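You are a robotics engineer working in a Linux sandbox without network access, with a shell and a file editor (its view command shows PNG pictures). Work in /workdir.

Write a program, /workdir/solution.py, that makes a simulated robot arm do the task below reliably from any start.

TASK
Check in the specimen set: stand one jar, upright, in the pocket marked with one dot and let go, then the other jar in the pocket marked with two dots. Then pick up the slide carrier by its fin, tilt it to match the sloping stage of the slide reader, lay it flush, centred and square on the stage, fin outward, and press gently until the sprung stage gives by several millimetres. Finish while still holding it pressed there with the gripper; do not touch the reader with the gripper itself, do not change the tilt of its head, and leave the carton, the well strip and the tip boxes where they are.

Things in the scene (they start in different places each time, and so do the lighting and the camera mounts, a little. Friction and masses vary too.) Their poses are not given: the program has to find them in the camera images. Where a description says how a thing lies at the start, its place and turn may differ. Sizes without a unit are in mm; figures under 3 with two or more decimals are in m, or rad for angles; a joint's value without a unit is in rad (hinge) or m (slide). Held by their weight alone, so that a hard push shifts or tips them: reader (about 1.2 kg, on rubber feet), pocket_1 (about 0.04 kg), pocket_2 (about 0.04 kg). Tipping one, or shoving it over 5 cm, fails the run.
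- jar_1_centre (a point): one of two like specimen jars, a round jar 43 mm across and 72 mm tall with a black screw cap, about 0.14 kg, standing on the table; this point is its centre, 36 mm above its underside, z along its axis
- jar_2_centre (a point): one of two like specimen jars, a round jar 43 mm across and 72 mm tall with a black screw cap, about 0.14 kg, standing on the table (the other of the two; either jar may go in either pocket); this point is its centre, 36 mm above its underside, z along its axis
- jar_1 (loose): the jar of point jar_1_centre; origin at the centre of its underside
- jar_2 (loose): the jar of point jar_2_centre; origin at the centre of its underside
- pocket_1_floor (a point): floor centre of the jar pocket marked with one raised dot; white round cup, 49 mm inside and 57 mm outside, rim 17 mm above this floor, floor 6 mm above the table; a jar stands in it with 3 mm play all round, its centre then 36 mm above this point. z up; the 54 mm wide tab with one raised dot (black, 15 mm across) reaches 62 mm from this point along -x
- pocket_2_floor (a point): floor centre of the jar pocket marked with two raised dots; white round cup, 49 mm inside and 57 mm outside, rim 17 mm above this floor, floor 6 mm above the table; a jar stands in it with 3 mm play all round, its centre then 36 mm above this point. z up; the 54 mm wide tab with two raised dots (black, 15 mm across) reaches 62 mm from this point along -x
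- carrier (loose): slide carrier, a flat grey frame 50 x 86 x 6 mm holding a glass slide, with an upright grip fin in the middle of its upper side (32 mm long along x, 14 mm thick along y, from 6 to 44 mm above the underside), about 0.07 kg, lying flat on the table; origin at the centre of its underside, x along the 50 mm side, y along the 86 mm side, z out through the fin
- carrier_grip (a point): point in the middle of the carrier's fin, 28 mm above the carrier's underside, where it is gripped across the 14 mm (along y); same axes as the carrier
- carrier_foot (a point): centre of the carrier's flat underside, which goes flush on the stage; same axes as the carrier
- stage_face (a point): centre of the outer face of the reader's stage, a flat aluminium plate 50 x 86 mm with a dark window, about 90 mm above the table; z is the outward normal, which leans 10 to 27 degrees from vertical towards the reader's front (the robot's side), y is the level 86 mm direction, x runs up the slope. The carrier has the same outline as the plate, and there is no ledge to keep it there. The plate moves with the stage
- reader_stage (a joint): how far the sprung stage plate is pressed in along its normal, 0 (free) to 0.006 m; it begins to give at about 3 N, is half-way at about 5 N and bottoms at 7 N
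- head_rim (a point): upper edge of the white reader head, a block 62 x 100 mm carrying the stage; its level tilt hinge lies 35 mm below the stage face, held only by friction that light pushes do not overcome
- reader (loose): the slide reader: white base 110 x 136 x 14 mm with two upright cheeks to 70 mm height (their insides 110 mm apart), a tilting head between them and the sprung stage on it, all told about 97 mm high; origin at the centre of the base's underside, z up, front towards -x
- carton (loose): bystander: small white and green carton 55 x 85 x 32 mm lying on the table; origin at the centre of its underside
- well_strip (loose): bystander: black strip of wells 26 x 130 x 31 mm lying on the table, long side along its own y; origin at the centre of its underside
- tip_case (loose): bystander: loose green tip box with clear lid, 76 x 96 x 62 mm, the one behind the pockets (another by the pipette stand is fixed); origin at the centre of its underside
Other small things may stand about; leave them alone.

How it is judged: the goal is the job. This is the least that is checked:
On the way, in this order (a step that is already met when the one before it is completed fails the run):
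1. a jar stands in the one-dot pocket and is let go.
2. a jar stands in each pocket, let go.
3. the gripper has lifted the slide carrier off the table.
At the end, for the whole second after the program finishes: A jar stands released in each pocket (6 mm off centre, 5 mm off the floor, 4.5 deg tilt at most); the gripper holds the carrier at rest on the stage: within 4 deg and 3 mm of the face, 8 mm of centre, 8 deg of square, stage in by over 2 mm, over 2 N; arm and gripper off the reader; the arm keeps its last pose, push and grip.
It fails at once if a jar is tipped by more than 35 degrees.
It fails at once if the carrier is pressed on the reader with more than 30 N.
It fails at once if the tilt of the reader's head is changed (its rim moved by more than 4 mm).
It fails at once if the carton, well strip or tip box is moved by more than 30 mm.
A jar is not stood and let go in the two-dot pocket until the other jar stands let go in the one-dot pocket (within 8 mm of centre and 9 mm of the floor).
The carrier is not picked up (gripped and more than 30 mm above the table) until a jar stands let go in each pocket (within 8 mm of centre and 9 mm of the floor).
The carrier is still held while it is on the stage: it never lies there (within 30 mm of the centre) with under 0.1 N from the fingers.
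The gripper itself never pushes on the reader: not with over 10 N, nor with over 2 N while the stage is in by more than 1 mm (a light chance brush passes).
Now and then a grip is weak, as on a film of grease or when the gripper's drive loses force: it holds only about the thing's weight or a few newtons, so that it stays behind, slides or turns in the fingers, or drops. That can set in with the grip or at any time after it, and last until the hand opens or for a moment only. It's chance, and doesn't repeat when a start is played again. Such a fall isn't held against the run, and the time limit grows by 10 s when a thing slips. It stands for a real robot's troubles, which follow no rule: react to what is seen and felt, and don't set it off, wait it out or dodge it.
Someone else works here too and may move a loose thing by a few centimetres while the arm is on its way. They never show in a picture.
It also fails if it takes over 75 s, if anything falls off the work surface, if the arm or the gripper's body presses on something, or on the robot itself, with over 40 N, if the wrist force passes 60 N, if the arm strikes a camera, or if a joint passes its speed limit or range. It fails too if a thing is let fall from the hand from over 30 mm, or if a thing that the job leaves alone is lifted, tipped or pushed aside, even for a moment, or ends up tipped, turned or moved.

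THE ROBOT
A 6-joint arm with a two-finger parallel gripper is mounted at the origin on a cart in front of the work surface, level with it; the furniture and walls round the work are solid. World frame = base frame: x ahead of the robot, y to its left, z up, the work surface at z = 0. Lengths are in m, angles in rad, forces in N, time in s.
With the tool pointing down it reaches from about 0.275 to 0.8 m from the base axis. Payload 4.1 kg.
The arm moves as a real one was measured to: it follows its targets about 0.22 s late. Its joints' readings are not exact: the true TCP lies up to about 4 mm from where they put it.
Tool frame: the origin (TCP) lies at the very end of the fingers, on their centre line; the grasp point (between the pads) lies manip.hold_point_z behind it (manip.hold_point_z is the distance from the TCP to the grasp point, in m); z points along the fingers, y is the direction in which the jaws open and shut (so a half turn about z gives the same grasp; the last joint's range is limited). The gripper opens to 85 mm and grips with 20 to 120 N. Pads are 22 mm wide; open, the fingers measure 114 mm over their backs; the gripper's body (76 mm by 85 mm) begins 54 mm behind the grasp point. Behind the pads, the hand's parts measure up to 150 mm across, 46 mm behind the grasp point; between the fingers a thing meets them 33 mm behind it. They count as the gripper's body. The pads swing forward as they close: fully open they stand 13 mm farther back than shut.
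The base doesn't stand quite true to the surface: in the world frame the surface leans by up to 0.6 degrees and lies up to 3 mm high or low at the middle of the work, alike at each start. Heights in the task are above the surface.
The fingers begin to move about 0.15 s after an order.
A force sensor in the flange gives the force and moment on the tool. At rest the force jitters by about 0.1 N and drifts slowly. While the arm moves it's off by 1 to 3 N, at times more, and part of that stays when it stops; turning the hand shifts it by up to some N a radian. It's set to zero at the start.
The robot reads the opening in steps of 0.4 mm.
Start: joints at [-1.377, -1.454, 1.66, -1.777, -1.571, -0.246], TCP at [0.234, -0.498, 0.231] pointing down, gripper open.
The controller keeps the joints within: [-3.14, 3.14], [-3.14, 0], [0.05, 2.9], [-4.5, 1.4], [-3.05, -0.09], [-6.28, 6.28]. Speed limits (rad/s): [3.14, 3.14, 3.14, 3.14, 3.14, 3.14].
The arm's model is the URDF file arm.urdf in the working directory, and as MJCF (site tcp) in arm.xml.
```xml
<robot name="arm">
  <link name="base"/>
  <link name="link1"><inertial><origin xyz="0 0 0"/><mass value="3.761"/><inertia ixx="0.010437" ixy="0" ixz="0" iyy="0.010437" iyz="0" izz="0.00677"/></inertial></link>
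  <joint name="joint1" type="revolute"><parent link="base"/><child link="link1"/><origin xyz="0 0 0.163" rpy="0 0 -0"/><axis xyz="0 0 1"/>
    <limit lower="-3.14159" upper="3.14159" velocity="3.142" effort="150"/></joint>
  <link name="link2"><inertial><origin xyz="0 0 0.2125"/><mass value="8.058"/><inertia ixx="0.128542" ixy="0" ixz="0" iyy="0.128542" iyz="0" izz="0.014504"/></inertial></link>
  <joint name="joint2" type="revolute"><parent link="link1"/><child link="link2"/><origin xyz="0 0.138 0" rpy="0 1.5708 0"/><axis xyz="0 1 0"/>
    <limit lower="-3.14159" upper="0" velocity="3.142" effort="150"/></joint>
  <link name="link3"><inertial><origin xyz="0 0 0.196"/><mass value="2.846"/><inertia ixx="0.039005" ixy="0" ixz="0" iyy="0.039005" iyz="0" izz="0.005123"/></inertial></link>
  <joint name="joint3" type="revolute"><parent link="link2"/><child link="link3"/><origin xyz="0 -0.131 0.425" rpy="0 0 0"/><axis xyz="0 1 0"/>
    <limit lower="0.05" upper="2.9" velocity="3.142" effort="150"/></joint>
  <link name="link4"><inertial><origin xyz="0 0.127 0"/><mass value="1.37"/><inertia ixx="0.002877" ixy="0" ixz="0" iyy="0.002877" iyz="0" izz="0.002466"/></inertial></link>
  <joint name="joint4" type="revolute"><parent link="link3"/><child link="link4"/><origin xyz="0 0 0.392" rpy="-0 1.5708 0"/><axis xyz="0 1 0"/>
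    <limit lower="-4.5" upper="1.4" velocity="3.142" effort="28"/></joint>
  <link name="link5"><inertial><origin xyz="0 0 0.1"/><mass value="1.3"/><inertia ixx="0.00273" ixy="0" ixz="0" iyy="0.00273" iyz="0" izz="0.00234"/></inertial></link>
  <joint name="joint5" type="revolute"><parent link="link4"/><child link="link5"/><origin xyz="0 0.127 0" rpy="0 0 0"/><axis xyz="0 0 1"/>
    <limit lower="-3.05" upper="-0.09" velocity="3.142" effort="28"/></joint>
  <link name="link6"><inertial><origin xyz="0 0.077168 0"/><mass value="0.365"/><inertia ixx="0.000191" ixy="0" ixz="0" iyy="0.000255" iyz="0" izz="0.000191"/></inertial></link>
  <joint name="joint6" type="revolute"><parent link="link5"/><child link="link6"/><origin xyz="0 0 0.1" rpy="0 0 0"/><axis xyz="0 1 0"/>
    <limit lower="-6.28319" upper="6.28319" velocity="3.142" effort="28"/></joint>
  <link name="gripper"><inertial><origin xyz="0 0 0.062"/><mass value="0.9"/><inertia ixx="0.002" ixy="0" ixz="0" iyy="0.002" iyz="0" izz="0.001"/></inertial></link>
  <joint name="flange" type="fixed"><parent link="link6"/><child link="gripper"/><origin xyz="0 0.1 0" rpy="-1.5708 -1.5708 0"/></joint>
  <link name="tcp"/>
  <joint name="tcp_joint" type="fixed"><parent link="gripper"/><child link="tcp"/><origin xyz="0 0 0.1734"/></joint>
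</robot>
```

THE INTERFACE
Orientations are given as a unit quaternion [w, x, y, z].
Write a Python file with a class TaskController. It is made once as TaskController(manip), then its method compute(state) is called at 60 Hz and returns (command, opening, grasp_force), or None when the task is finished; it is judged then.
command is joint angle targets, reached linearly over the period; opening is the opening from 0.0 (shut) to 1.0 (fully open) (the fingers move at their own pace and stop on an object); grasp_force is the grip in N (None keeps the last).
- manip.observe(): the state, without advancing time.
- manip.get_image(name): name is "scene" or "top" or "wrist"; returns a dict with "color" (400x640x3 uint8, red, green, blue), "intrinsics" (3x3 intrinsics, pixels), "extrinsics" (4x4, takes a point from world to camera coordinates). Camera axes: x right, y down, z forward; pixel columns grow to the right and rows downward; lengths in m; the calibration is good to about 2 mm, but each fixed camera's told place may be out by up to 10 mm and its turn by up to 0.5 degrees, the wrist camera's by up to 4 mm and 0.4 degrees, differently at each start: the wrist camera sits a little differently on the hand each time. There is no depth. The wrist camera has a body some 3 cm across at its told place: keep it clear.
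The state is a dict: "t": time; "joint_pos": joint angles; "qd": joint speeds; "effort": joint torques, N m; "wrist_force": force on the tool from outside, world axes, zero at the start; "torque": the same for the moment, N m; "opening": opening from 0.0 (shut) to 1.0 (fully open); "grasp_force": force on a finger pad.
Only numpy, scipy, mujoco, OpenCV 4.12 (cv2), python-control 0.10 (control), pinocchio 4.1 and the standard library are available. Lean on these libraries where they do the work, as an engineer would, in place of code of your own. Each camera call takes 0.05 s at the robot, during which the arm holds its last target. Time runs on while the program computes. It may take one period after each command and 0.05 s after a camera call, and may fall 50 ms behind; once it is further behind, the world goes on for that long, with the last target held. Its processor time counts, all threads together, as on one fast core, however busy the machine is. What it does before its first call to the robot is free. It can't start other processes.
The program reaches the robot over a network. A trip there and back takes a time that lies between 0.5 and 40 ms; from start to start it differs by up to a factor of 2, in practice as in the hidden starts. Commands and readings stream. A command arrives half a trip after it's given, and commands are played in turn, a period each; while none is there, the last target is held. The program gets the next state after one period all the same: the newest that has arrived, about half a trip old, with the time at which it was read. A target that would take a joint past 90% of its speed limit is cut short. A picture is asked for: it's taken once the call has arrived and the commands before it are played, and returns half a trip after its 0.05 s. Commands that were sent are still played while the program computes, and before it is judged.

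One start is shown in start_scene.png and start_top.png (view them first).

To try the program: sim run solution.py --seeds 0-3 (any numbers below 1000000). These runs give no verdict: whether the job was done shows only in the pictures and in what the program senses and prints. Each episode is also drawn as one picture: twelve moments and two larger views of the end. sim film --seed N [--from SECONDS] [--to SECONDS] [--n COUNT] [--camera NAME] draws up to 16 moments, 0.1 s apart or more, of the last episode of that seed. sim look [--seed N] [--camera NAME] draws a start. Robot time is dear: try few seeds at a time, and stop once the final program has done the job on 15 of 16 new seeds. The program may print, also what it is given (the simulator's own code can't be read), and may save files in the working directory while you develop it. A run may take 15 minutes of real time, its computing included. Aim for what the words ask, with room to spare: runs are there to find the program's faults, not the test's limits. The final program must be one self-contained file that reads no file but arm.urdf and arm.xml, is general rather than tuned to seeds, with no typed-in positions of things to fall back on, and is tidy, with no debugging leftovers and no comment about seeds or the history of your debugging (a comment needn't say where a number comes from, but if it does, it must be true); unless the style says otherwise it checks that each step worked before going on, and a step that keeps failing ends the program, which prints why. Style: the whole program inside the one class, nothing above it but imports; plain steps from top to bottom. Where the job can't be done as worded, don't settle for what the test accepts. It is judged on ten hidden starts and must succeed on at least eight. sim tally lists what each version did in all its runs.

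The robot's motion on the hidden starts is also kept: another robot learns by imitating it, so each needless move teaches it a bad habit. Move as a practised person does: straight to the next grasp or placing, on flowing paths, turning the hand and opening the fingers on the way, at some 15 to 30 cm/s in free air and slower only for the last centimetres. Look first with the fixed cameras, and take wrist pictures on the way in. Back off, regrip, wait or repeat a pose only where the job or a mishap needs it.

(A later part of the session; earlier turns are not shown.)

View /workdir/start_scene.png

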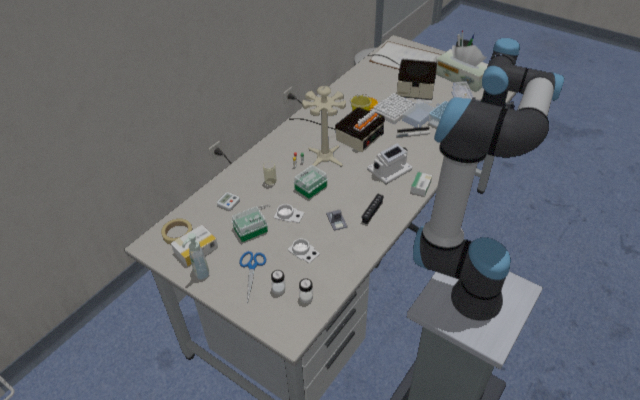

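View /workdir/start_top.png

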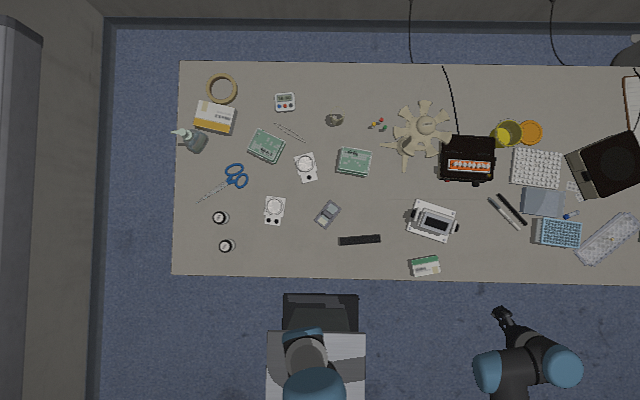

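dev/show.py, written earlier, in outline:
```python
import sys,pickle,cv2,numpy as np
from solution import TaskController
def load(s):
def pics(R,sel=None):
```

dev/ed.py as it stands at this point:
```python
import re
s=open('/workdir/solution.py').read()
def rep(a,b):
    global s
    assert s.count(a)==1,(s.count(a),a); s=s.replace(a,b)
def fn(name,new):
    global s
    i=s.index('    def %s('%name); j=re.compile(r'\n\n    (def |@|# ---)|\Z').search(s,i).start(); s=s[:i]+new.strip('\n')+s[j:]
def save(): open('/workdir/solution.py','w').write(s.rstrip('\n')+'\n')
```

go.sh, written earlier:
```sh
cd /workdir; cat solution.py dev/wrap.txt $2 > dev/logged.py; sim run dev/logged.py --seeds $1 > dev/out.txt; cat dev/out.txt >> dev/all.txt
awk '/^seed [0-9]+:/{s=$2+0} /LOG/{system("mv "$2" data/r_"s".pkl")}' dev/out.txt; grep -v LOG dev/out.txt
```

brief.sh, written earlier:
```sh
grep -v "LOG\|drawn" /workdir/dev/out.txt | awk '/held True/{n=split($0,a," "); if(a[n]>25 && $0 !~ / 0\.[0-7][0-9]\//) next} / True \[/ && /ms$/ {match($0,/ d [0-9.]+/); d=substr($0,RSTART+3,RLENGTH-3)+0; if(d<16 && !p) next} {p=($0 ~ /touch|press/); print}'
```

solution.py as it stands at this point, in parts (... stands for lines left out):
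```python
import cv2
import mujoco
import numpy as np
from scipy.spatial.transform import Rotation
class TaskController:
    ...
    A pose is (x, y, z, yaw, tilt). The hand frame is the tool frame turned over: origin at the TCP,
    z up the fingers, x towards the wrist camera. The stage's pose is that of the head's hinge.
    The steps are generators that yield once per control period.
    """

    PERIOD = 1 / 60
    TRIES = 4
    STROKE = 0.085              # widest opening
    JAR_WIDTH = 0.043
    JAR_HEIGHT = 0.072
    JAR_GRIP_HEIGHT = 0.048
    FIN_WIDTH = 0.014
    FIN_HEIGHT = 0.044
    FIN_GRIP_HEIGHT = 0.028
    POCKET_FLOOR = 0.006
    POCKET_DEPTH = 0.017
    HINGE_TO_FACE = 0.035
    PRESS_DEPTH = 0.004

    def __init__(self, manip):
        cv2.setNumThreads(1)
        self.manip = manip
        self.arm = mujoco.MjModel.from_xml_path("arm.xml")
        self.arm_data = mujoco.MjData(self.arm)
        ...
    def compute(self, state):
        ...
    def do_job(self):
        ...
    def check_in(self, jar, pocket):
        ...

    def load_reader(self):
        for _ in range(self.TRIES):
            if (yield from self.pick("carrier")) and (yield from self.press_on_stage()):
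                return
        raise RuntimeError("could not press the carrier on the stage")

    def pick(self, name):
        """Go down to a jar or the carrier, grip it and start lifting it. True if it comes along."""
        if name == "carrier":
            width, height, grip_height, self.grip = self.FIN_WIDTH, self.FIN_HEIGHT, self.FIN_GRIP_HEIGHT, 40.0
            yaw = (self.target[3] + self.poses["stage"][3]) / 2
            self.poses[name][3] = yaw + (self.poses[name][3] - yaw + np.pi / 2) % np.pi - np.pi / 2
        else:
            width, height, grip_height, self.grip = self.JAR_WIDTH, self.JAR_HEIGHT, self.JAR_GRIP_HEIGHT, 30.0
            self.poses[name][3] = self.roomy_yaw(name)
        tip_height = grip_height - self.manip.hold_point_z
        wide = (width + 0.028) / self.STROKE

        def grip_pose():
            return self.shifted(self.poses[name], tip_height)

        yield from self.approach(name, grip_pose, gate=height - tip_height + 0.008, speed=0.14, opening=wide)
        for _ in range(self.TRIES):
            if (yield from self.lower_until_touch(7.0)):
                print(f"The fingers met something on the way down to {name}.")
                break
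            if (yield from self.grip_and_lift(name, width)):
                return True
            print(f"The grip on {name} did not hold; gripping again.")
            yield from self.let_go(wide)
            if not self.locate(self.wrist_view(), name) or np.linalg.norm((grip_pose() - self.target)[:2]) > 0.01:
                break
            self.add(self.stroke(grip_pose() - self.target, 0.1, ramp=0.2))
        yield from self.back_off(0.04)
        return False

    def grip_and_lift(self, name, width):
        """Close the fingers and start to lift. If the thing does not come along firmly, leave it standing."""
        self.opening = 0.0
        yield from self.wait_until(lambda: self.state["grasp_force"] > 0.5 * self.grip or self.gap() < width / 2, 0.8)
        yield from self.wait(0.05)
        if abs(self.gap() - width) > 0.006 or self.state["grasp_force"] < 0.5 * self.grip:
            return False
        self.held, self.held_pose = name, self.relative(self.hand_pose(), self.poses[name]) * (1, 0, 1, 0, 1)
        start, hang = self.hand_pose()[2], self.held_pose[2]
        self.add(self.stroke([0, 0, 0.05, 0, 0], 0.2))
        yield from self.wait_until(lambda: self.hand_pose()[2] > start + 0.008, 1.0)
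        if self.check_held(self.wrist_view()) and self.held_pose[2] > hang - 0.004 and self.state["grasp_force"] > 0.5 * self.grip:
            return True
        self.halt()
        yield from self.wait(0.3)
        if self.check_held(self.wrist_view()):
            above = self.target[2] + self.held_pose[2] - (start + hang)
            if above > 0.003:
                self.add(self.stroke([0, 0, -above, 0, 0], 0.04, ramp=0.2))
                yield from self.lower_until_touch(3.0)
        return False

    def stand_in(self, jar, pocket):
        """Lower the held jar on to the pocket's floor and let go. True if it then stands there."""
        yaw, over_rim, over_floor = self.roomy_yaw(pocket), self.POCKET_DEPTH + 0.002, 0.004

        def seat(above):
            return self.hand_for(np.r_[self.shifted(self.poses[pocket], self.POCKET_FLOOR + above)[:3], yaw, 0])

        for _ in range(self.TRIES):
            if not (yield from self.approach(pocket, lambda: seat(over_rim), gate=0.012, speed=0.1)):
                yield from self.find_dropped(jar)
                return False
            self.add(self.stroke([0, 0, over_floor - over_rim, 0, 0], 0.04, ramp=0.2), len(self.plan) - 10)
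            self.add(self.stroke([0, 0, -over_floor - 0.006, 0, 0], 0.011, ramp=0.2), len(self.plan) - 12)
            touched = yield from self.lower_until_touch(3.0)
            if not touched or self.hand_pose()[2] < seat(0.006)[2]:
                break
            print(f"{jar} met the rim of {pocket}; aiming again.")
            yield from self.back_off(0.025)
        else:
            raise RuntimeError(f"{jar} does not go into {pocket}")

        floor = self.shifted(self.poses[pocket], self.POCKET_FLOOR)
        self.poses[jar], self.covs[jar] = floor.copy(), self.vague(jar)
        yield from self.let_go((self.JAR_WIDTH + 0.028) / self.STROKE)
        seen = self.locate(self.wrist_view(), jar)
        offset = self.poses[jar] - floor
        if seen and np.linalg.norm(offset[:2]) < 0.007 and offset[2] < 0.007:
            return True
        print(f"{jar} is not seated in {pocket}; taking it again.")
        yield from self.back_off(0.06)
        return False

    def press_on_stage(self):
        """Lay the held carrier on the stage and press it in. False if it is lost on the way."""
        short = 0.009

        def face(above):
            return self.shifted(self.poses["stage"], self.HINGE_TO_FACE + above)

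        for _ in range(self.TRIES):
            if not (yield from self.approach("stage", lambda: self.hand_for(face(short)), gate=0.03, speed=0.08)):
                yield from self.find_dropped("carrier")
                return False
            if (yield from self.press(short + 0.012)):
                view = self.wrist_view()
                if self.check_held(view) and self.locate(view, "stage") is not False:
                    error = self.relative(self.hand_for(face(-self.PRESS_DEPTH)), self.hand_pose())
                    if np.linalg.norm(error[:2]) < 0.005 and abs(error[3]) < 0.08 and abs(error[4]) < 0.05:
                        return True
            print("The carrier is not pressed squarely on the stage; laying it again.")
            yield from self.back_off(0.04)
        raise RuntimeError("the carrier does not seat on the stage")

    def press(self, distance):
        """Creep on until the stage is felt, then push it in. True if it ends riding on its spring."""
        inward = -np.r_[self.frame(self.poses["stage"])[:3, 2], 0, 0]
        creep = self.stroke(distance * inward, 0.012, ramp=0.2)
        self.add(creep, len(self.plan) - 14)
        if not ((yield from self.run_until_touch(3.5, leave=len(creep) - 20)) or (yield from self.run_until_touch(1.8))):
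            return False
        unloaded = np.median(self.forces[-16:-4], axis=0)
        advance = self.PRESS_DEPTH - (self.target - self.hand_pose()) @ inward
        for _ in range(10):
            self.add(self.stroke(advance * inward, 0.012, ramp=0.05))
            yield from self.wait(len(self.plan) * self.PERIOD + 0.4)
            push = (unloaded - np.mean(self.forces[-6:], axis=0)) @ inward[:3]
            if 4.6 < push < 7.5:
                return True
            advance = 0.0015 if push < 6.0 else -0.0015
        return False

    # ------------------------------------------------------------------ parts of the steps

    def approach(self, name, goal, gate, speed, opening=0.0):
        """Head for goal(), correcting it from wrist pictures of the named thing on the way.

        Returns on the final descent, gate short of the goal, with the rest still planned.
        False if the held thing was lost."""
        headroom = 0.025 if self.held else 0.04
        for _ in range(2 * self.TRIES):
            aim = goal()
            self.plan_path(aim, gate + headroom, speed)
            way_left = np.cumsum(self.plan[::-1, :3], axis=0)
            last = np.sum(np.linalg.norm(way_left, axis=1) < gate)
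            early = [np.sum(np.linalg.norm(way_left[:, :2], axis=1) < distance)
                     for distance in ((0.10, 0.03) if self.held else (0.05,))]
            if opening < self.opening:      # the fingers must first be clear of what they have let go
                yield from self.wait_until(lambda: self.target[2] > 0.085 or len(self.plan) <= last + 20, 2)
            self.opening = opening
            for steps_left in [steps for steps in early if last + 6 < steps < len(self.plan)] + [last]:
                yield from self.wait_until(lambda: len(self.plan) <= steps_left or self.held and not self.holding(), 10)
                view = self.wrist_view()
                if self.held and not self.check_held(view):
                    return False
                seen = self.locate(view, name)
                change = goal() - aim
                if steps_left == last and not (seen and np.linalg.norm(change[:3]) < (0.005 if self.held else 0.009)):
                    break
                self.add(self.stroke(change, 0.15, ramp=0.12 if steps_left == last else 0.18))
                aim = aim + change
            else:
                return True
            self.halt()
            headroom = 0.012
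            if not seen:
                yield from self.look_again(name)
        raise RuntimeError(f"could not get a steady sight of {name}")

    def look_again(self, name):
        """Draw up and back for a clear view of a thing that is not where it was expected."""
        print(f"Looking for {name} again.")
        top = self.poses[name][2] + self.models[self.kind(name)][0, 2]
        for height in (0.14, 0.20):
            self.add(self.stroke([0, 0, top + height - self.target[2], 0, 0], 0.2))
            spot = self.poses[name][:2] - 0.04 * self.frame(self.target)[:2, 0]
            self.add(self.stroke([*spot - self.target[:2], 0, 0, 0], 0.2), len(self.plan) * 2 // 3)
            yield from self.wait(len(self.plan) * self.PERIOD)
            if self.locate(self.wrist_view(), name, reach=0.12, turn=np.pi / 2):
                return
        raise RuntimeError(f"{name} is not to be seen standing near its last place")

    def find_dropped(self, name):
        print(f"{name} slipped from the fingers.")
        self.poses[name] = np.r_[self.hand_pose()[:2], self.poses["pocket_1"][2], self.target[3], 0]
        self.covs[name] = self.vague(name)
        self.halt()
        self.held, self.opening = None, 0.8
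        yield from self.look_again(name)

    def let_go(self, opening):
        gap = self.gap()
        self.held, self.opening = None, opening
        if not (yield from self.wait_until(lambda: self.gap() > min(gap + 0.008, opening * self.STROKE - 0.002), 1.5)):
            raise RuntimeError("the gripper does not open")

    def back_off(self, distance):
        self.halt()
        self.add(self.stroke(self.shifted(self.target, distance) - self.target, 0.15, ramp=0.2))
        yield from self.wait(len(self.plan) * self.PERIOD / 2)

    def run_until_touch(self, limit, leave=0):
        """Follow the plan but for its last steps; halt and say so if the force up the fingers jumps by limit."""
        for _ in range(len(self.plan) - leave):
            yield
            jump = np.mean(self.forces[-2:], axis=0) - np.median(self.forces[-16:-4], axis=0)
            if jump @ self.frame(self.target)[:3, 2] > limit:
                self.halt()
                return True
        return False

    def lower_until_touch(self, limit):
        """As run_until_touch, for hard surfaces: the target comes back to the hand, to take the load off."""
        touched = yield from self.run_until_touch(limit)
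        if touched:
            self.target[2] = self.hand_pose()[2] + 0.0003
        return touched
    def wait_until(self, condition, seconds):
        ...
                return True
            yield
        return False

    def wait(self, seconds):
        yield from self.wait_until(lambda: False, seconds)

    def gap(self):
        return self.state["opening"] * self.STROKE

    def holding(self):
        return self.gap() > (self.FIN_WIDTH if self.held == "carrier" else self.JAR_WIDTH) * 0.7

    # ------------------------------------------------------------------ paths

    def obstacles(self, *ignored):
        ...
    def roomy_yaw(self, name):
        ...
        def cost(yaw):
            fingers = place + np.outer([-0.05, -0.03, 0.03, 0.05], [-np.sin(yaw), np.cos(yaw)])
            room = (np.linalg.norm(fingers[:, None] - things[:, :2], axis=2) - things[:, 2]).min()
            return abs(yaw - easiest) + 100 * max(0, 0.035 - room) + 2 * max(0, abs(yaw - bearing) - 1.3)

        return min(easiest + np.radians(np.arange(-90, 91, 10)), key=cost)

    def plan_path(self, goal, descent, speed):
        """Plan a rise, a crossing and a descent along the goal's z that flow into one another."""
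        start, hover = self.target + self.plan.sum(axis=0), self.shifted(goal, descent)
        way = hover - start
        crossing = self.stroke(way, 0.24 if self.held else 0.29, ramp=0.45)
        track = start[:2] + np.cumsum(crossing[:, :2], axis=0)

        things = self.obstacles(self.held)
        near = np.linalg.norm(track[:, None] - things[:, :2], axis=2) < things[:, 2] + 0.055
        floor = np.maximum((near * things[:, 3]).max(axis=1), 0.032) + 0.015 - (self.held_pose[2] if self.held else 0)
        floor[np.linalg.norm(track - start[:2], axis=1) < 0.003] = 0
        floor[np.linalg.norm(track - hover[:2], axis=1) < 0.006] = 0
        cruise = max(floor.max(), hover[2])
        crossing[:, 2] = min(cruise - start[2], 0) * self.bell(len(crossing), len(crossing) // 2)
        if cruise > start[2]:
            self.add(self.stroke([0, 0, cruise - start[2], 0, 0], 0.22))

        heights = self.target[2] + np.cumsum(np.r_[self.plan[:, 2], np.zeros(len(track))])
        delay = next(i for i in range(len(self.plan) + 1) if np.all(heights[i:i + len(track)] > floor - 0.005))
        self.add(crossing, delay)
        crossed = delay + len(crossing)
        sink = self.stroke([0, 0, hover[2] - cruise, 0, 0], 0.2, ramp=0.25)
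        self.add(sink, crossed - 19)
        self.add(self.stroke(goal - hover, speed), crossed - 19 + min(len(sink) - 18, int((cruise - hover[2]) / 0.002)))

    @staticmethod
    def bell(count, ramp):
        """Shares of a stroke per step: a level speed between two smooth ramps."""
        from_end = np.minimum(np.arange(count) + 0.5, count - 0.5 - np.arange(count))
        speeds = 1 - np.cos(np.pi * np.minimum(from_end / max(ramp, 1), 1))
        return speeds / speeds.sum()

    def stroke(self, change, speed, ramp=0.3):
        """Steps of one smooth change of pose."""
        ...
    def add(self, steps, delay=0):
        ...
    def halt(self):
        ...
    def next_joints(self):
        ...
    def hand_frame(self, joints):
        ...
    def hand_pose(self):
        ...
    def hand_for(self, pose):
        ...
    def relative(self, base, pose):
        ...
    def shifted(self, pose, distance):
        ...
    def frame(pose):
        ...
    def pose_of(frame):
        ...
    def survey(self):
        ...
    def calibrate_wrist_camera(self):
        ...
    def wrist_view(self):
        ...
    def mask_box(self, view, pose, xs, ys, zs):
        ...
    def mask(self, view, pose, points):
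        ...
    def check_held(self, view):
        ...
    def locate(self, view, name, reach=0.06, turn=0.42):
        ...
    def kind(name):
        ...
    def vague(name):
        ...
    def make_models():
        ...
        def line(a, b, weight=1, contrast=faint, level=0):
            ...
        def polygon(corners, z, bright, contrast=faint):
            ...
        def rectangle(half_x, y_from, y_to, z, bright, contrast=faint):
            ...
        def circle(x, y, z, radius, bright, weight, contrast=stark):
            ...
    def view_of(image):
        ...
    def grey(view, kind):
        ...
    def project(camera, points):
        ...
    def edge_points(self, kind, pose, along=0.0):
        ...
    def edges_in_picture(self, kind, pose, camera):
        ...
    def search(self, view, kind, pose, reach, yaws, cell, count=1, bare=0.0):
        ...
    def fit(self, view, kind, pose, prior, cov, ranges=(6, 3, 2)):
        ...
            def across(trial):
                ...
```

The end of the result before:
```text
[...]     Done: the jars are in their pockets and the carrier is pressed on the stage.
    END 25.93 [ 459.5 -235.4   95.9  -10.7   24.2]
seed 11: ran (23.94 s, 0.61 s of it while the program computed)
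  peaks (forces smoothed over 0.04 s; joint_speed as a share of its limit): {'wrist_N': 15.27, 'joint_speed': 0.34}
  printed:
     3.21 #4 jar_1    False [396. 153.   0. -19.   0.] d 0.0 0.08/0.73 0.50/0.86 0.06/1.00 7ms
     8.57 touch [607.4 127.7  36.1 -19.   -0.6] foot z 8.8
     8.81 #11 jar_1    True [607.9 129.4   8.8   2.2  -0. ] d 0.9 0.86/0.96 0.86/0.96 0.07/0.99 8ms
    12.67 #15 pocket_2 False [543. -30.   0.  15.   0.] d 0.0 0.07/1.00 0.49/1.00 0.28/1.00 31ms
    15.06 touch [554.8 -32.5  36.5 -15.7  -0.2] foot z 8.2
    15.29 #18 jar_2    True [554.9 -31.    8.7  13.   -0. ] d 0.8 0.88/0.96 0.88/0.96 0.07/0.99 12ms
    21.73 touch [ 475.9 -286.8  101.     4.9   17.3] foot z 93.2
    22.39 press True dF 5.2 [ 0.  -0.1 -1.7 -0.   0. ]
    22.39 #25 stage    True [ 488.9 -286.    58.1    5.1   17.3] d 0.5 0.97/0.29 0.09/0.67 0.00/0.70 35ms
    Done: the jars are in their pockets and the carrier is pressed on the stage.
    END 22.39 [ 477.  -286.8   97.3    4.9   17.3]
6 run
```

```bash
cd /workdir/dev; cat > t16.py <<'E'
from show import *
o=[]
for s,k in eval(sys.argv[1]):
    R=load(s);a=[r[3]['color'] for r in R if r[0]=='i' and r[1]==k][0].copy()
    for r in R:
        if r[0] in'lh' and r[1]==k:
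            for u in C.edges_in_picture(r[2],r[3],r[4])[0]: cv2.circle(a,tuple(np.rint(u).astype(int).tolist()),1,(255,0,0),-1)
    o.append(a)
cv2.imwrite('dev/c.png',np.vstack([np.hstack(o[i:i+3]) for i in range(0,len(o),3)])[...,::-1])
E
python t16.py "((5,11),(7,11),(9,4),(10,11),(11,4),(11,15),(8,4),(8,24),(11,25))"
cat > tilt.txt <<'E'
    def press(s, d):
        yield from s.wait(1.0); out = []
        for dt in (-.07, .07, 0):
            f = s.shifted(s.poses['stage'], .035 + .008); f[4] += dt; n = s.frame(s.poses['stage'])[:3, 2]
            s.add(s.stroke(s.hand_for(f) - s.target, .05, .15)); yield from s.wait(.6)
            s.add(s.stroke(np.r_[-n * .012, 0, 0], .008, .1)); yield from s.run_until_touch(1.8)
            foot = (s.frame(s.hand_pose()) @ s.frame(s.held_pose))[:3, 3]; out.append(1e3 * ((foot - s.poses['stage'][:3]) @ n - .035))
            s.add(s.stroke(np.r_[n * .006, 0, 0], .05, .1)); yield from s.wait(.25)
        print('TILT heights', np.round(out, 2).tolist(), 'true minus estimate %.1f deg' % ((out[0] - out[1]) / 50 * 57.3)); raise RuntimeError('test')
E
bash go.sh 8-9 dev/tilt.txt | grep "TILT\|^seed"
```

View /workdir/dev/c.png

```text
seed 8: ran (28.56 s, 0.54 s of it while the program computed)
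    TILT heights [4.31, 3.22, 2.43] true minus estimate 1.2 deg
seed 9: ran (30.66 s, 0.59 s of it while the program computed)
    TILT heights [3.89, 3.77, 2.32] true minus estimate 0.1 deg
seed 8 drawn, picture: /workdir/pics/film_30_8.png
seed 9 drawn, picture: /workdir/pics/film_30_9.png
```

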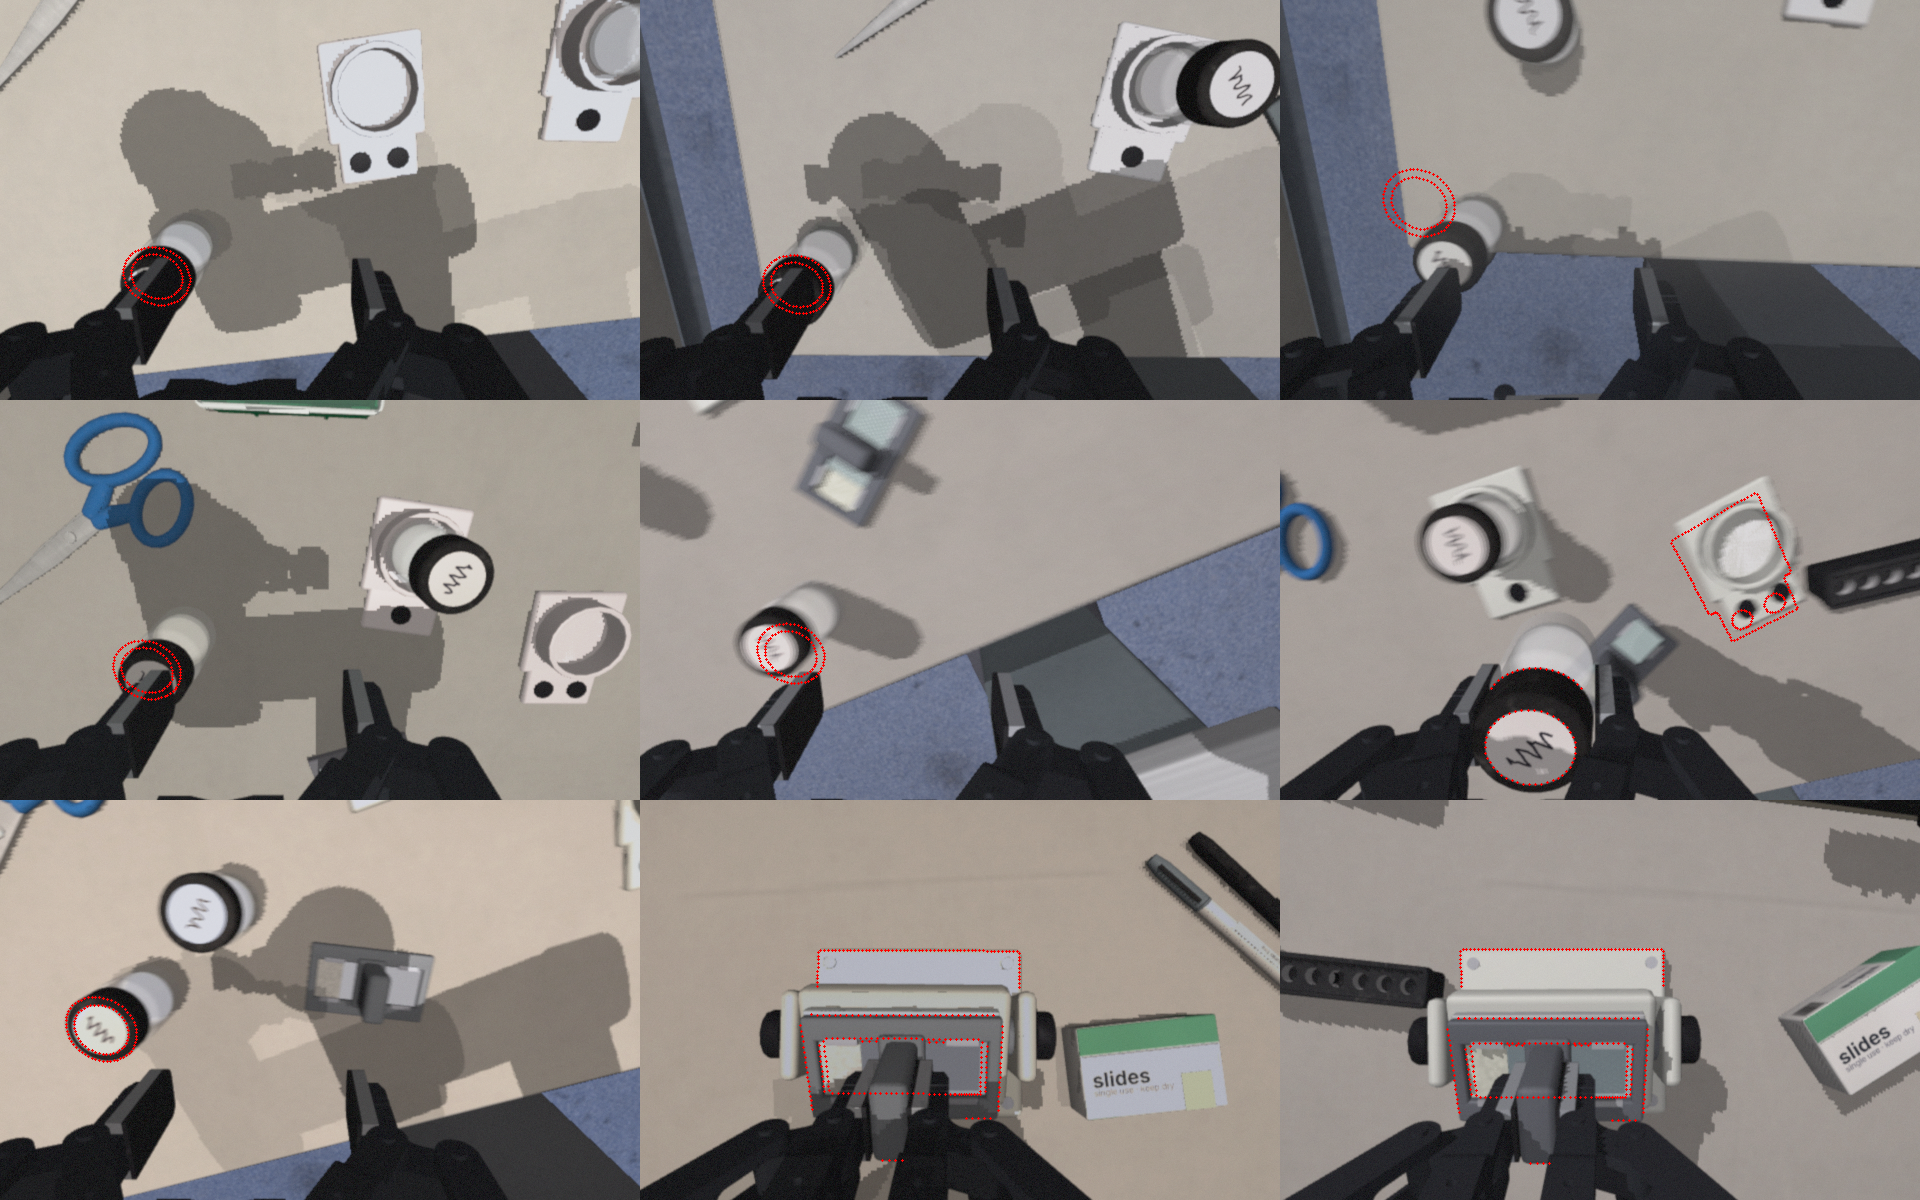

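```bash
cd /workdir/dev; python - <<'E'
import ed
from ed import *
fn('pick','''
    def pick(self, name):
        """Go down to a jar or the carrier, grip it and start lifting it. True if it comes along."""
        if name == "carrier":
            width, height, grip_height, self.grip = self.FIN_WIDTH, self.FIN_HEIGHT, self.FIN_GRIP_HEIGHT, 40.0
        else:
            width, height, grip_height, self.grip = self.JAR_WIDTH, self.JAR_HEIGHT, self.JAR_GRIP_HEIGHT, 30.0
        tip_height, wide = grip_height - self.manip.hold_point_z, (width + self.FINGER_PLAY) / self.WIDEST

        def grip_pose():
            if name != "carrier":
                self.poses[name][3] = self.roomy_yaw(name, self.poses[name][3])
            return self.shifted(self.poses[name], tip_height)

        def between_fingers():
            offset = self.relative(self.poses[name], self.target)
            return np.linalg.norm(offset[:2]) < 0.01 and offset[2] < height and abs(offset[3]) < 0.2

        if between_fingers() and self.locate(self.wrist_view(), name) and between_fingers():
            self.add(self.stroke(self.shifted(self.poses[name], tip_height) - self.target, 0.1, ramp=0.2))
        else:
            self.poses[name][3] = self.easy_yaw(name)
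            yield from self.approach(name, grip_pose, gate=height - tip_height + 0.008, speed=0.14, opening=wide)
        if (yield from self.lower_until_touch(7.0)):
            print(f"The fingers met something on the way down to {name}.")
            yield from self.back_off(height)
            yield from self.finish_plan()
            return False
        if (yield from self.grip_and_lift(name, width)):
            return True
        print(f"The grip on {name} did not hold; gripping again.")
        yield from self.let_go(wide)
        return False
''')
fn('approach','''
    def approach(self, name, goal, gate, speed, opening=0.0):
        """Head for goal(), correcting it from wrist pictures of the named thing on the way.

        Returns on the final descent, gate short of the goal, with the rest still planned.
        False if the held thing is lost or has to be gripped anew."""
        headroom = 0.025 if self.held else 0.04
        for _ in range(2 * self.TRIES):
            aim, seen, firm = goal(), False, self.held and self.grip_is_firm()
            self.plan_path(aim, gate + headroom, speed)

            # Pictures are due when so many steps of the plan are left: on the way in, and at the gate.
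            way_left = np.cumsum(self.plan[::-1, :3], axis=0)
            at_gate = np.sum(np.linalg.norm(way_left, axis=1) < gate)
            on_way = [np.sum(np.linalg.norm(way_left[:, :2], axis=1) < distance)
                      for distance in ((0.09, 0.035) if self.held else (0.045, 0.012))]
            if opening < self.opening:      # the fingers must first be clear of what they have let go
                yield from self.wait_until(lambda: self.target[2] > 0.085 or len(self.plan) <= at_gate + 20, 2)
            self.opening = opening

            for due in [steps for steps in on_way if at_gate + 6 < steps < len(self.plan)] + [at_gate]:
                while len(self.plan) > due and (not self.held or self.holding()) and (not firm or self.grip_is_firm()):
                    yield
                if firm and not self.grip_is_firm():
                    if not (yield from self.steady_load()):
                        return False
                    break
                if seen and due > at_gate:
                    continue
                view = self.wrist_view()
                if self.held and not self.check_held(view):
                    return False
                seen = self.locate(view, name)
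                if name == "jar_1":
                    self.locate(view, "jar_2")
                change = goal() - aim
                aim = aim + change
                aside = np.linalg.norm(self.relative(aim, self.target)[:2])
                on_course = aside < (0.005 if self.held else 0.009) and change[2] < 0.006 and np.abs(change[3:]).max() < 0.15
                if due == at_gate and not (seen and on_course):
                    self.halt()
                    if not seen:
                        yield from self.look_again(name)
                    break
                self.add(self.stroke(change, 0.15, ramp=0.12 if due == at_gate else 0.18))
            else:
                return True
            headroom = 0.015
        raise RuntimeError(f"could not get a steady sight of {name}")

    def steady_load(self):
        """The fingers have lost their force: stop, so that nothing is flung. True if the load can go on."""
        print(f"The grip on {self.held} has gone weak.")
        self.halt()
        yield from self.wait(0.25)
        # A jar has only to be let go, but the carrier needs a firm grip for the press.
        return self.check_held(self.wrist_view()) and (self.held != "carrier" or self.grip_is_firm())

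    def recover(self, name, width):
        """Put a loosely held thing back where it stood, or find it if it has fallen."""
        moment_ago = self.hand_pose() - 12 * self.plan[:1].sum(axis=0)
        self.halt()
        if self.holding():
            self.plan_path(self.hand_for(self.shifted(self.poses[name], 0.025)), 0.025, 0.1)
            yield from self.wait_until(lambda: not len(self.plan) or not self.holding(), 10)
            moment_ago = self.hand_pose() - 12 * self.plan[:1].sum(axis=0)
            self.halt()
        if self.holding() and self.check_held(self.wrist_view()):
            self.add(self.stroke(self.hand_for(self.shifted(self.poses[name], 0.001)) - self.target, 0.03))
            yield from self.lower_until_touch(3.0)
            yield from self.let_go((width + self.FINGER_PLAY) / self.WIDEST)
            return
        print(f"{name} has fallen from the fingers.")
        self.held, self.opening = None, (width + self.FINGER_PLAY) / self.WIDEST
        self.poses[name] = np.r_[moment_ago[:2], self.poses[name][2], moment_ago[3], 0]
        self.covs[name] = self.vague(name)
        yield from self.look_again(name)
''')
fn('find_dropped','@@@');rep('@@@\n\n','')
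rep('self.find_dropped(jar)','self.recover(jar, self.JAR_WIDTH)');rep('self.find_dropped("carrier")','self.recover("carrier", self.FIN_WIDTH)')
fn('roomy_yaw','''
    def easy_yaw(self, name):
        """The hand's yaw at a thing that takes the least turning."""
        x, y, _, yaw, _ = self.poses[name]
        if name == "carrier":
            midway = (self.target[3] + self.poses["stage"][3]) / 2
            return midway + (yaw - midway + np.pi / 2) % np.pi - np.pi / 2
        return np.clip(self.target[3], np.arctan2(y, x) - 0.7, np.arctan2(y, x) + 0.7)

    def roomy_yaw(self, name, wanted):
        """The yaw nearest the wanted one that leaves the fingers room round a jar at the named place."""
        place, things = self.poses[name][:2], self.obstacles(name, self.held)
        bearing, things = np.arctan2(place[1], place[0]), things[things[:, 3] > 0.025]

        def cost(yaw):
            fingers = place + np.outer([-0.05, -0.03, 0.03, 0.05], [-np.sin(yaw), np.cos(yaw)])
            room = (np.linalg.norm(fingers[:, None] - things[:, :2], axis=2) - things[:, 2]).min()
            return abs(yaw - wanted) + 100 * max(0, 0.03 - room) + 2 * max(0, abs(yaw - bearing) - 1.3)

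        return min(wanted + np.radians(np.arange(-90, 91, 5)), key=cost)
''')
rep("yaw, over_rim, over_floor = self.roomy_yaw(pocket), self.POCKET_DEPTH + 0.002, 0.004","yaw = self.roomy_yaw(pocket, self.easy_yaw(pocket))\n        over_rim, over_floor = self.POCKET_DEPTH + 0.002, 0.004")
rep("floor = self.shifted(self.poses[pocket], self.POCKET_FLOOR)\n","floor = np.r_[self.shifted(self.poses[pocket], self.POCKET_FLOOR)[:3], yaw, 0]\n")
rep("(self.JAR_WIDTH + 0.028)","(self.JAR_WIDTH + self.FINGER_PLAY)")
rep("    STROKE = 0.085              # widest opening\n","    WIDEST = 0.085              # gap between the pads, fully open\n    FINGER_PLAY = 0.028         # how much wider than a thing the fingers open\n")
ed.s=ed.s.replace("self.STROKE","self.WIDEST").replace('self.state["grasp_force"] > 0.5 * self.grip','self.grip_is_firm()').replace('self.state["grasp_force"] < 0.5 * self.grip','not self.grip_is_firm()').replace("(53.5,","(53.1,")
rep("    def holding(self):",'''    def grip_is_firm(self):
        return self.state["grasp_force"] > 0.5 * self.grip

    def holding(self):''')
rep("    def gap(self):",'''    def finish_plan(self):
        while len(self.plan):
            yield

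    def gap(self):''')
rep("yield from self.wait(len(self.plan) * self.PERIOD)\n","yield from self.finish_plan()\n")
rep("yield from self.wait(len(self.plan) * self.PERIOD + 0.4)","yield from self.finish_plan()\n            yield from self.wait(0.4)")
rep("TRIES = 4","TRIES = 5");rep("PRESS_DEPTH = 0.004","PRESS_DEPTH = 0.0044");rep("4.6 < push","4.4 < push");rep("short = 0.009","short = 0.01")
fn('plan_path','''
    def plan_path(self, goal, descent, speed):
        """Plan a rise, a crossing and a descent along the goal's z that flow into one another."""
        start, hover = self.target + self.plan.sum(axis=0), self.shifted(goal, descent)
        way = (hover - start) * (1, 1, 0, 1, 1)
        ramp = np.clip(np.sqrt(np.linalg.norm(way[:2]) / 0.5), 0.2, 0.45)
        crossing = self.stroke(way, 0.24 if self.held else 0.28, ramp)
        track = start[:2] + np.cumsum(crossing[:, :2], axis=0)
        gone, to_go = np.linalg.norm(track - start[:2], axis=1), np.linalg.norm(track - hover[:2], axis=1)

        # The lowest the TCP may be along the track: above known things, and above the well strip anywhere.
        things = self.obstacles(self.held)
        near = np.linalg.norm(track[:, None] - things[:, :2], axis=2) < things[:, 2] + (0.07 if self.held == "carrier" else 0.055)
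        floor = np.maximum((near * things[:, 3]).max(axis=1), np.minimum(0.012 + 1.5 * gone, 0.032))
        floor = (floor + 0.016 - (self.held_pose[2] if self.held else 0)) * (gone > 0.003) * (to_go > 0.006)
        cruise = max(floor.max(), hover[2])
        if cruise > start[2]:
            self.add(self.stroke([0, 0, cruise - start[2], 0, 0], 0.22))
        else:
            crossing[:, 2] = (cruise - start[2]) * self.bell(len(crossing), len(crossing) // 2)

        heights = self.target[2] + np.cumsum(np.r_[self.plan[:, 2], np.zeros(len(track))])
        delay = next(i for i in range(len(self.plan) + 1) if np.all(heights[i:i + len(track)] > floor - 0.005))
        self.add(crossing, delay)
        turn_down = len(self.plan) - round(0.7 * ramp / self.PERIOD)
        sink = self.stroke([0, 0, hover[2] - cruise, 0, 0], 0.2, ramp=0.25)
        self.add(sink, turn_down)
        self.add(self.stroke(goal - hover, speed), turn_down + min(len(sink) - 18, int((cruise - hover[2]) / 0.002)))
''')
save()
E
bash go.sh 12-19 >/dev/null; bash brief.sh
```

```text
seed 12: ran (22.84 s, 0.59 s of it while the program computed)
  peaks (forces smoothed over 0.04 s; joint_speed as a share of its limit): {'wrist_N': 9.99, 'joint_speed': 0.46}
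  printed:
     3.77 #4 jar_2    None [525. 369.   0.   0.   0.] d 0.0 0.00/0.00 0.14/0.99 0.07/0.94 8ms
     7.85 touch [535.9 202.5  37.7  -0.1   0.1] foot z 10.3
     8.08 #9 jar_1    True [536.4 203.7  10.7  -0.1  -0. ] d 0.6 0.86/0.91 0.86/0.91 0.09/0.94 7ms
    14.29 touch [658.2  53.5  40.2  19.9  -0.4] foot z 9.9
    14.53 #15 jar_2    True [658.3  53.2  10.   19.9  -0. ] d 1.2 0.88/0.97 0.88/0.97 0.05/1.00 11ms
    20.59 touch [ 541.2 -328.4  101.3    5.1   21.9] foot z 92.1
    21.29 press True dF 5.0 [ 0.2 -0.1 -3.5  0.   0. ]
    21.29 #21 stage    True [ 558.3 -326.    58.9    5.2   22.1] d 0.9 0.87/0.29 0.40/0.71 0.36/0.57 27ms
    Done: the jars are in their pockets and the carrier is pressed on the stage.
    END 21.29 [ 542.8 -328.3   97.6    5.1   21.9]
seed 13: ran (24.82 s, 0.59 s of it while the program computed)
  peaks (forces smoothed over 0.04 s; joint_speed as a share of its limit): {'wrist_N': 10.78, 'joint_speed': 0.31}; upsets: ['jar_1 was moved 32 mm at 3.6 s']
  printed:
     3.81 #4 jar_2    None [453. 435.   0.   0.   0.] d 0.0 0.00/0.00 0.15/0.40 0.17/0.55 7ms
     4.39 #5 jar_2    True [421.2 407.2   0.7   0.    0. ] d 42.3 0.03/0.28 0.84/1.00 0.07/1.00 7ms
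     8.99 touch [703.7 106.1  36.6  -4.1  -2. ] foot z 10.8
     9.22 #9 jar_1    True [702.7 107.7   9.3  -4.2   0. ] d 3.6 0.87/0.96 0.87/0.96 0.05/0.99 11ms
    16.46 touch [575.5  50.3  35.3   3.9  -2.1] foot z 10.4
    16.69 #15 jar_2    True [577.2  50.8   9.7   3.9  -0. ] d 1.5 0.88/0.96 0.88/0.96 0.04/0.99 11ms
    22.56 touch [ 493.  -195.4  101.6    1.7   21.8] foot z 92.6
    23.26 press True dF 5.3 [ 0.1 -0.1 -5.4  0.   0. ]
    23.26 #21 stage    True [ 509.1 -195.4   60.9    1.6   21.9] d 0.3 0.92/0.29 0.10/0.72 0.31/0.71 31ms
    Done: the jars are in their pockets and the carrier is pressed on the stage.
    END 23.26 [ 494.8 -195.4   97.7    1.7   21.9]
seed 14: ran (27.6 s, 0.64 s of it while the program computed)
  peaks (forces smoothed over 0.04 s; joint_speed as a share of its limit): {'wrist_N': 10.05, 'joint_speed': 0.3}
  printed:
     9.41 touch [655.4  43.3  35.8   0.6  -2. ] foot z 9.6
     9.64 #9 jar_1    True [654.6  44.8   8.3   0.6   0. ] d 3.2 0.88/0.94 0.88/0.94 0.05/0.92 9ms
    16.30 touch [579.7 -71.5  35.6   0.6  -2.2] foot z 9.5
    16.53 #15 jar_2    True [580.2 -70.8   8.5   0.6   0. ] d 2.1 0.88/0.96 0.88/0.96 0.04/0.95 7ms
    19.81 #18   held True [ -0.7  -0.1 -21.   -0.   -0.1] 0.34/1.00 1.00/1.00 gap 14.0 F 4
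    20.18 #19   held True [ -0.7  -0.1 -38.2  -0.1   0.1] 0.17/1.00 1.00/1.00 gap 13.6 F 6
    The grip on carrier did not hold; gripping again.
    25.31 touch [ 428.4 -198.1  100.3  -12.7   23.8] foot z 90.8
    26.01 press True dF 5.3 [ 0.1 -0.  -4.2  0.   0. ]
    26.01 #24 stage    True [ 446.3 -202.3   59.1  -12.7   23.9] d 0.5 0.89/0.29 0.26/0.67 0.33/0.56 31ms
    Done: the jars are in their pockets and the carrier is pressed on the stage.
    END 26.01 [ 430.2 -198.5   96.5  -12.7   23.9]
seed 15: stopped at 33.87 s: the force at the wrist passed 60 N (33.87 s, 0.72 s of it while the program computed)
  peaks (forces smoothed over 0.04 s; joint_speed as a share of its limit): {'wrist_N': 60.37, 'joint_speed': 0.47}
  printed:
     3.92 #4 jar_1    False [414. 336.   0.  -6.   0.] d 0.0 0.16/0.97 0.51/0.94 3ms
     3.92 #4 jar_2    False [459. 276.   0.   0.   0.] d 0.0 0.32/1.00 0.30/1.00 4ms
     4.16 #5 jar_1    False [414. 336.   0.  -6.   0.] d 0.0 0.25/1.00 0.58/1.00 3ms
    10.42 touch [551.1  -1.5  36.7 -31.   -0.6] foot z 10.1
    10.65 #11 jar_1    True [552.2  -0.4  10.2 -31.   -0. ] d 0.5 0.87/0.87 0.87/0.87 0.08/0.99 8ms
    14.52 #15 pocket_2 False [582.  186.    0.    7.5   0. ] d 0.0 0.12/0.80 0.49/0.79 0.15/0.86 27ms
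    14.82 #16 pocket_2 False [582.  186.    0.    7.5   0. ] d 0.0 0.16/0.99 0.42/1.00 0.22/1.00 27ms
    16.41 touch [576.9 183.3  36.9 -29.6  -1.5] foot z 11.4
    16.64 #18 jar_2    True [576.9 183.2  10.6 -29.6   0. ] d 2.1 0.88/0.96 0.88/0.96 0.21/0.95 11ms
    22.31 #23   held True [-0.2 -0.1 -7.8  0.1 -0. ] 0.78/1.00 0.78/1.00 gap 13.6 F 40
    22.31 #23 stage    False [ 566.1 -353.1   54.3   -3.8   27.3] d 0.0 0.48/0.29 0.08/0.73 0.06/1.00 32ms
    Looking for stage again.
    23.52 #24 stage    False [ 566.1 -353.1   54.3   -3.8   27.3] d 0.0 0.18/0.85 0.40/1.00 0.39/1.00 115ms
    24.64 #25 stage    True [ 672.9 -460.4   54.8   -2.8   27.2] d 151.4 0.14/0.85 0.65/1.00 0.60/1.00 119ms
    25.92 #27   held True [-0.1 -0.1 -7.8  0.1 -0. ] 0.74/1.00 0.74/1.00 gap 13.6 F 40
    26.38 touch [ 645.9 -458.3  107.8   -3.    27.3] foot z 100.0
    32.12 press False dF 0.1 [ 0.1 -0.1 17.5  0.   0. ]
    The carrier is not pressed squarely on the stage; laying it again.
    33.25 #28   held True [-0.1  0.  -7.7  0.1 -0. ] 0.74/1.00 0.74/1.00 gap 13.6 F 40
    33.75 touch [ 645.9 -458.2  107.7   -2.9   27.2] foot z 99.9
seed 16: ran (23.19 s, 0.6 s of it while the program computed)
  peaks (forces smoothed over 0.04 s; joint_speed as a share of its limit): {'wrist_N': 10.91, 'joint_speed': 0.24}; upsets: ['jar_1 was moved 20 mm at 3.4 s']
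  printed:
     3.28 #4 jar_2    None [411. 333.   0.   0.   0.] d 0.0 0.00/0.00 0.00/0.00 0.00/0.00 7ms
     3.87 #5 jar_2    None [411. 333.   0.   0.   0.] d 0.0 0.00/0.00 0.80/0.04 0.00/0.01 11ms
     7.77 touch [645.4  87.5  36.5 -22.2  -0.1] foot z 8.9
     8.00 #9 jar_1    True [646.2  88.3   9.  -22.2  -0. ] d 0.4 0.89/0.93 0.89/0.93 0.13/0.99 11ms
     9.60 #10 jar_2    True [429.2 339.3  -0.8  -1.1   0. ] d 19.3 0.04/0.79 0.87/0.62 0.13/1.00 11ms
    13.76 touch [510.2 254.5  36.   -1.1  -2.5] foot z 10.7
    13.99 #15 jar_2    True [511.5 255.2   9.6  -1.1  -0. ] d 2.1 0.90/0.93 0.90/0.93 0.09/0.96 7ms
    20.93 touch [ 480.  -343.4  101.5   -8.7   19.7] foot z 92.2
    21.62 press True dF 5.3 [ 0.2 -0.1 -5.1  0.   0. ]
    21.62 #21 stage    True [ 494.8 -346.    60.2   -8.8   19.7] d 0.3 0.97/0.29 0.25/0.46 0.04/0.33 27ms
    Done: the jars are in their pockets and the carrier is pressed on the stage.
    END 21.62 [ 481.5 -343.8   97.7   -8.7   19.7]
seed 17: ran (24.09 s, 0.6 s of it while the program computed)
  peaks (forces smoothed over 0.04 s; joint_speed as a share of its limit): {'wrist_N': 10.87, 'joint_speed': 0.55}
  printed:
     8.78 touch [584.8  64.4  37.7  -4.1  -0.5] foot z 10.9
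     9.02 #9 jar_1    True [585.3  66.   10.6  -4.1  -0. ] d 0.9 0.88/0.87 0.87/0.87 0.07/1.00 7ms
    14.26 touch [699.6 157.7  38.9  -4.1   0.1] foot z 11.2
    14.49 #15 jar_2    True [700.3 157.8  11.6  -4.1  -0. ] d 0.6 0.87/0.96 0.87/0.96 0.21/0.94 8ms
    21.82 touch [ 467.3 -328.1  104.8   -7.9   14.9] foot z 95.7
    22.52 press True dF 5.5 [ 0.1 -0.1  0.1  0.   0. ]
    22.52 #22 stage    True [ 480.  -330.2   58.7   -8.2   14.9] d 0.3 1.00/0.29 0.41/0.71 0.30/0.70 31ms
    Done: the jars are in their pockets and the carrier is pressed on the stage.
    END 22.52 [ 468.5 -328.4  100.8   -7.9   14.9]
seed 18: ran (26.96 s, 0.61 s of it while the program computed)
  peaks (forces smoothed over 0.04 s; joint_speed as a share of its limit): {'wrist_N': 10.49, 'joint_speed': 0.32}; upsets: ['jar_1 was moved 35 mm at 3.7 s']
  printed:
     3.67 #4 jar_1    False [399. 270.   0.  -6.   0.] d 0.0 0.08/1.00 0.57/0.86 0.09/0.70 7ms
     3.67 #4 jar_2    None [429. 378.   0.   0.   0.] d 0.0 0.00/0.00 0.11/0.66 0.01/0.96 11ms
     3.90 #5 jar_2    False [429. 378.   0.   0.   0.] d 0.0 0.02/0.80 0.11/1.00 0.11/0.34 7ms
     4.32 #6 jar_2    False [429. 378.   0.   0.   0.] d 0.0 0.06/0.72 0.07/1.00 0.11/0.38 7ms
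     8.88 touch [599.7 -37.6  39.2  -6.   -1. ] foot z 8.4
     9.12 #10 jar_1    True [599.8 -37.2   8.7  -6.   -0. ] d 0.4 0.88/0.96 0.88/0.96 0.06/0.99 7ms
    11.08 #11 jar_2    False [429.  378.    0.    1.3   0. ] d 0.0 0.07/0.48 0.56/0.88 0.08/1.00 12ms
    11.32 #12 jar_2    True [450.3 392.7   1.5   1.3   0. ] d 25.9 0.02/1.00 0.74/1.00 0.18/1.00 8ms
    13.05 #14   held True [ -0.7   0.7 -38.4  -0.    0.1] 0.05/1.00 1.00/1.00 gap 41.6 F 1
    13.42 #15   held True [ -0.3   0.5 -57.6   0.    0.7] 0.05/1.00 1.00/1.00 gap 40.1 F 3
    The grip on jar_2 did not hold; gripping again.
    17.35 touch [545.9 289.8  38.9   1.3  -0.7] foot z 10.6
    17.58 #20 jar_2    True [545.7 288.8  10.4   1.3  -0. ] d 1.2 0.88/0.95 0.88/0.95 0.08/0.99 11ms
    24.69 touch [ 553.1 -282.1   98.9  -19.4   25.1] foot z 89.9
    25.39 press True dF 5.3 [ 0.2 -0.   0.1  0.   0. ]
    25.39 #27 stage    True [ 571.7 -289.2   55.3  -19.6   25. ] d 0.2 0.76/0.29 0.36/0.71 0.23/0.75 30ms
    Done: the jars are in their pockets and the carrier is pressed on the stage.
    END 25.39 [ 555.  -282.8   95.2  -19.4   25.1]
seed 19: ran (26.47 s, 0.62 s of it while the program computed)
  peaks (forces smoothed over 0.04 s; joint_speed as a share of its limit): {'wrist_N': 14.49, 'joint_speed': 0.3}
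  printed:
     4.29 #4 jar_1    False [384. 444.   0.   9.   0.] d 0.0 0.08/1.00 0.39/1.00 0.05/1.00 8ms
     4.29 #4 jar_2    None [546. 303.   0.   0.   0.] d 0.0 0.00/0.00 0.03/0.68 0.10/0.04 7ms
     4.54 #5 jar_1    False [384. 444.   0.   9.   0.] d 0.0 0.01/1.00 0.61/1.00 0.02/1.00 7ms
     4.54 #5 jar_2    None [546. 303.   0.   0.   0.] d 0.0 0.00/0.00 0.77/0.05 0.02/0.98 8ms
     4.97 #6 jar_2    None [546. 303.   0.   0.   0.] d 0.0 0.00/0.00 0.07/0.32 0.01/1.00 7ms
     5.36 #7 jar_2    None [546. 303.   0.   0.   0.] d 0.0 0.00/0.00 0.16/0.27 0.01/0.97 7ms
     5.71 #8 jar_2    None [546. 303.   0.   0.   0.] d 0.0 0.00/0.00 0.00/0.94 0.00/0.82 7ms
    10.70 touch [531.1 170.1  36.6   9.   -1.5] foot z 9.6
    10.95 #12 jar_1    True [530.6 171.7   8.6   9.    0. ] d 3.4 0.88/0.94 0.88/0.94 0.04/0.92 11ms
    11.83 #13 jar_2    False [546. 303.   0.   9.   0.] d 0.0 0.02/1.00 0.34/1.00 0.04/1.00 8ms
    12.07 #14 jar_2    False [546. 303.   0.   9.   0.] d 0.0 0.05/1.00 0.54/1.00 0.05/1.00 11ms
    17.77 touch [518.9  63.1  36.3   9.   -0.4] foot z 8.5
    18.02 #21 jar_2    True [519.2  63.3   8.5   9.   -0. ] d 0.4 0.88/0.96 0.88/0.96 0.05/1.00 10ms
    19.18 #22 carrier  True [ 402.8 -118.4   -1.4  -13.7    0. ] d 19.5 0.23/0.82 0.73/0.69 0.26/0.80 23ms
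    21.80 #25 stage    True [ 450.  -328.4   53.8  -21.6   24.1] d 18.7 0.14/1.00 0.73/1.00 0.50/1.00 27ms
    24.20 touch [ 433.1 -315.6  100.5  -21.4   24.1] foot z 93.3
    24.87 press True dF 5.7 [ 0.  -0.1  4.3 -0.   0. ]
    24.87 #28 stage    True [ 449.3 -322.6   54.1  -21.5   23.6] d 3.2 0.79/0.29 0.42/0.67 0.43/0.56 31ms
    Done: the jars are in their pockets and the carrier is pressed on the stage.
    END 24.87 [ 434.8 -316.4   96.6  -21.4   24.1]
8 run
```

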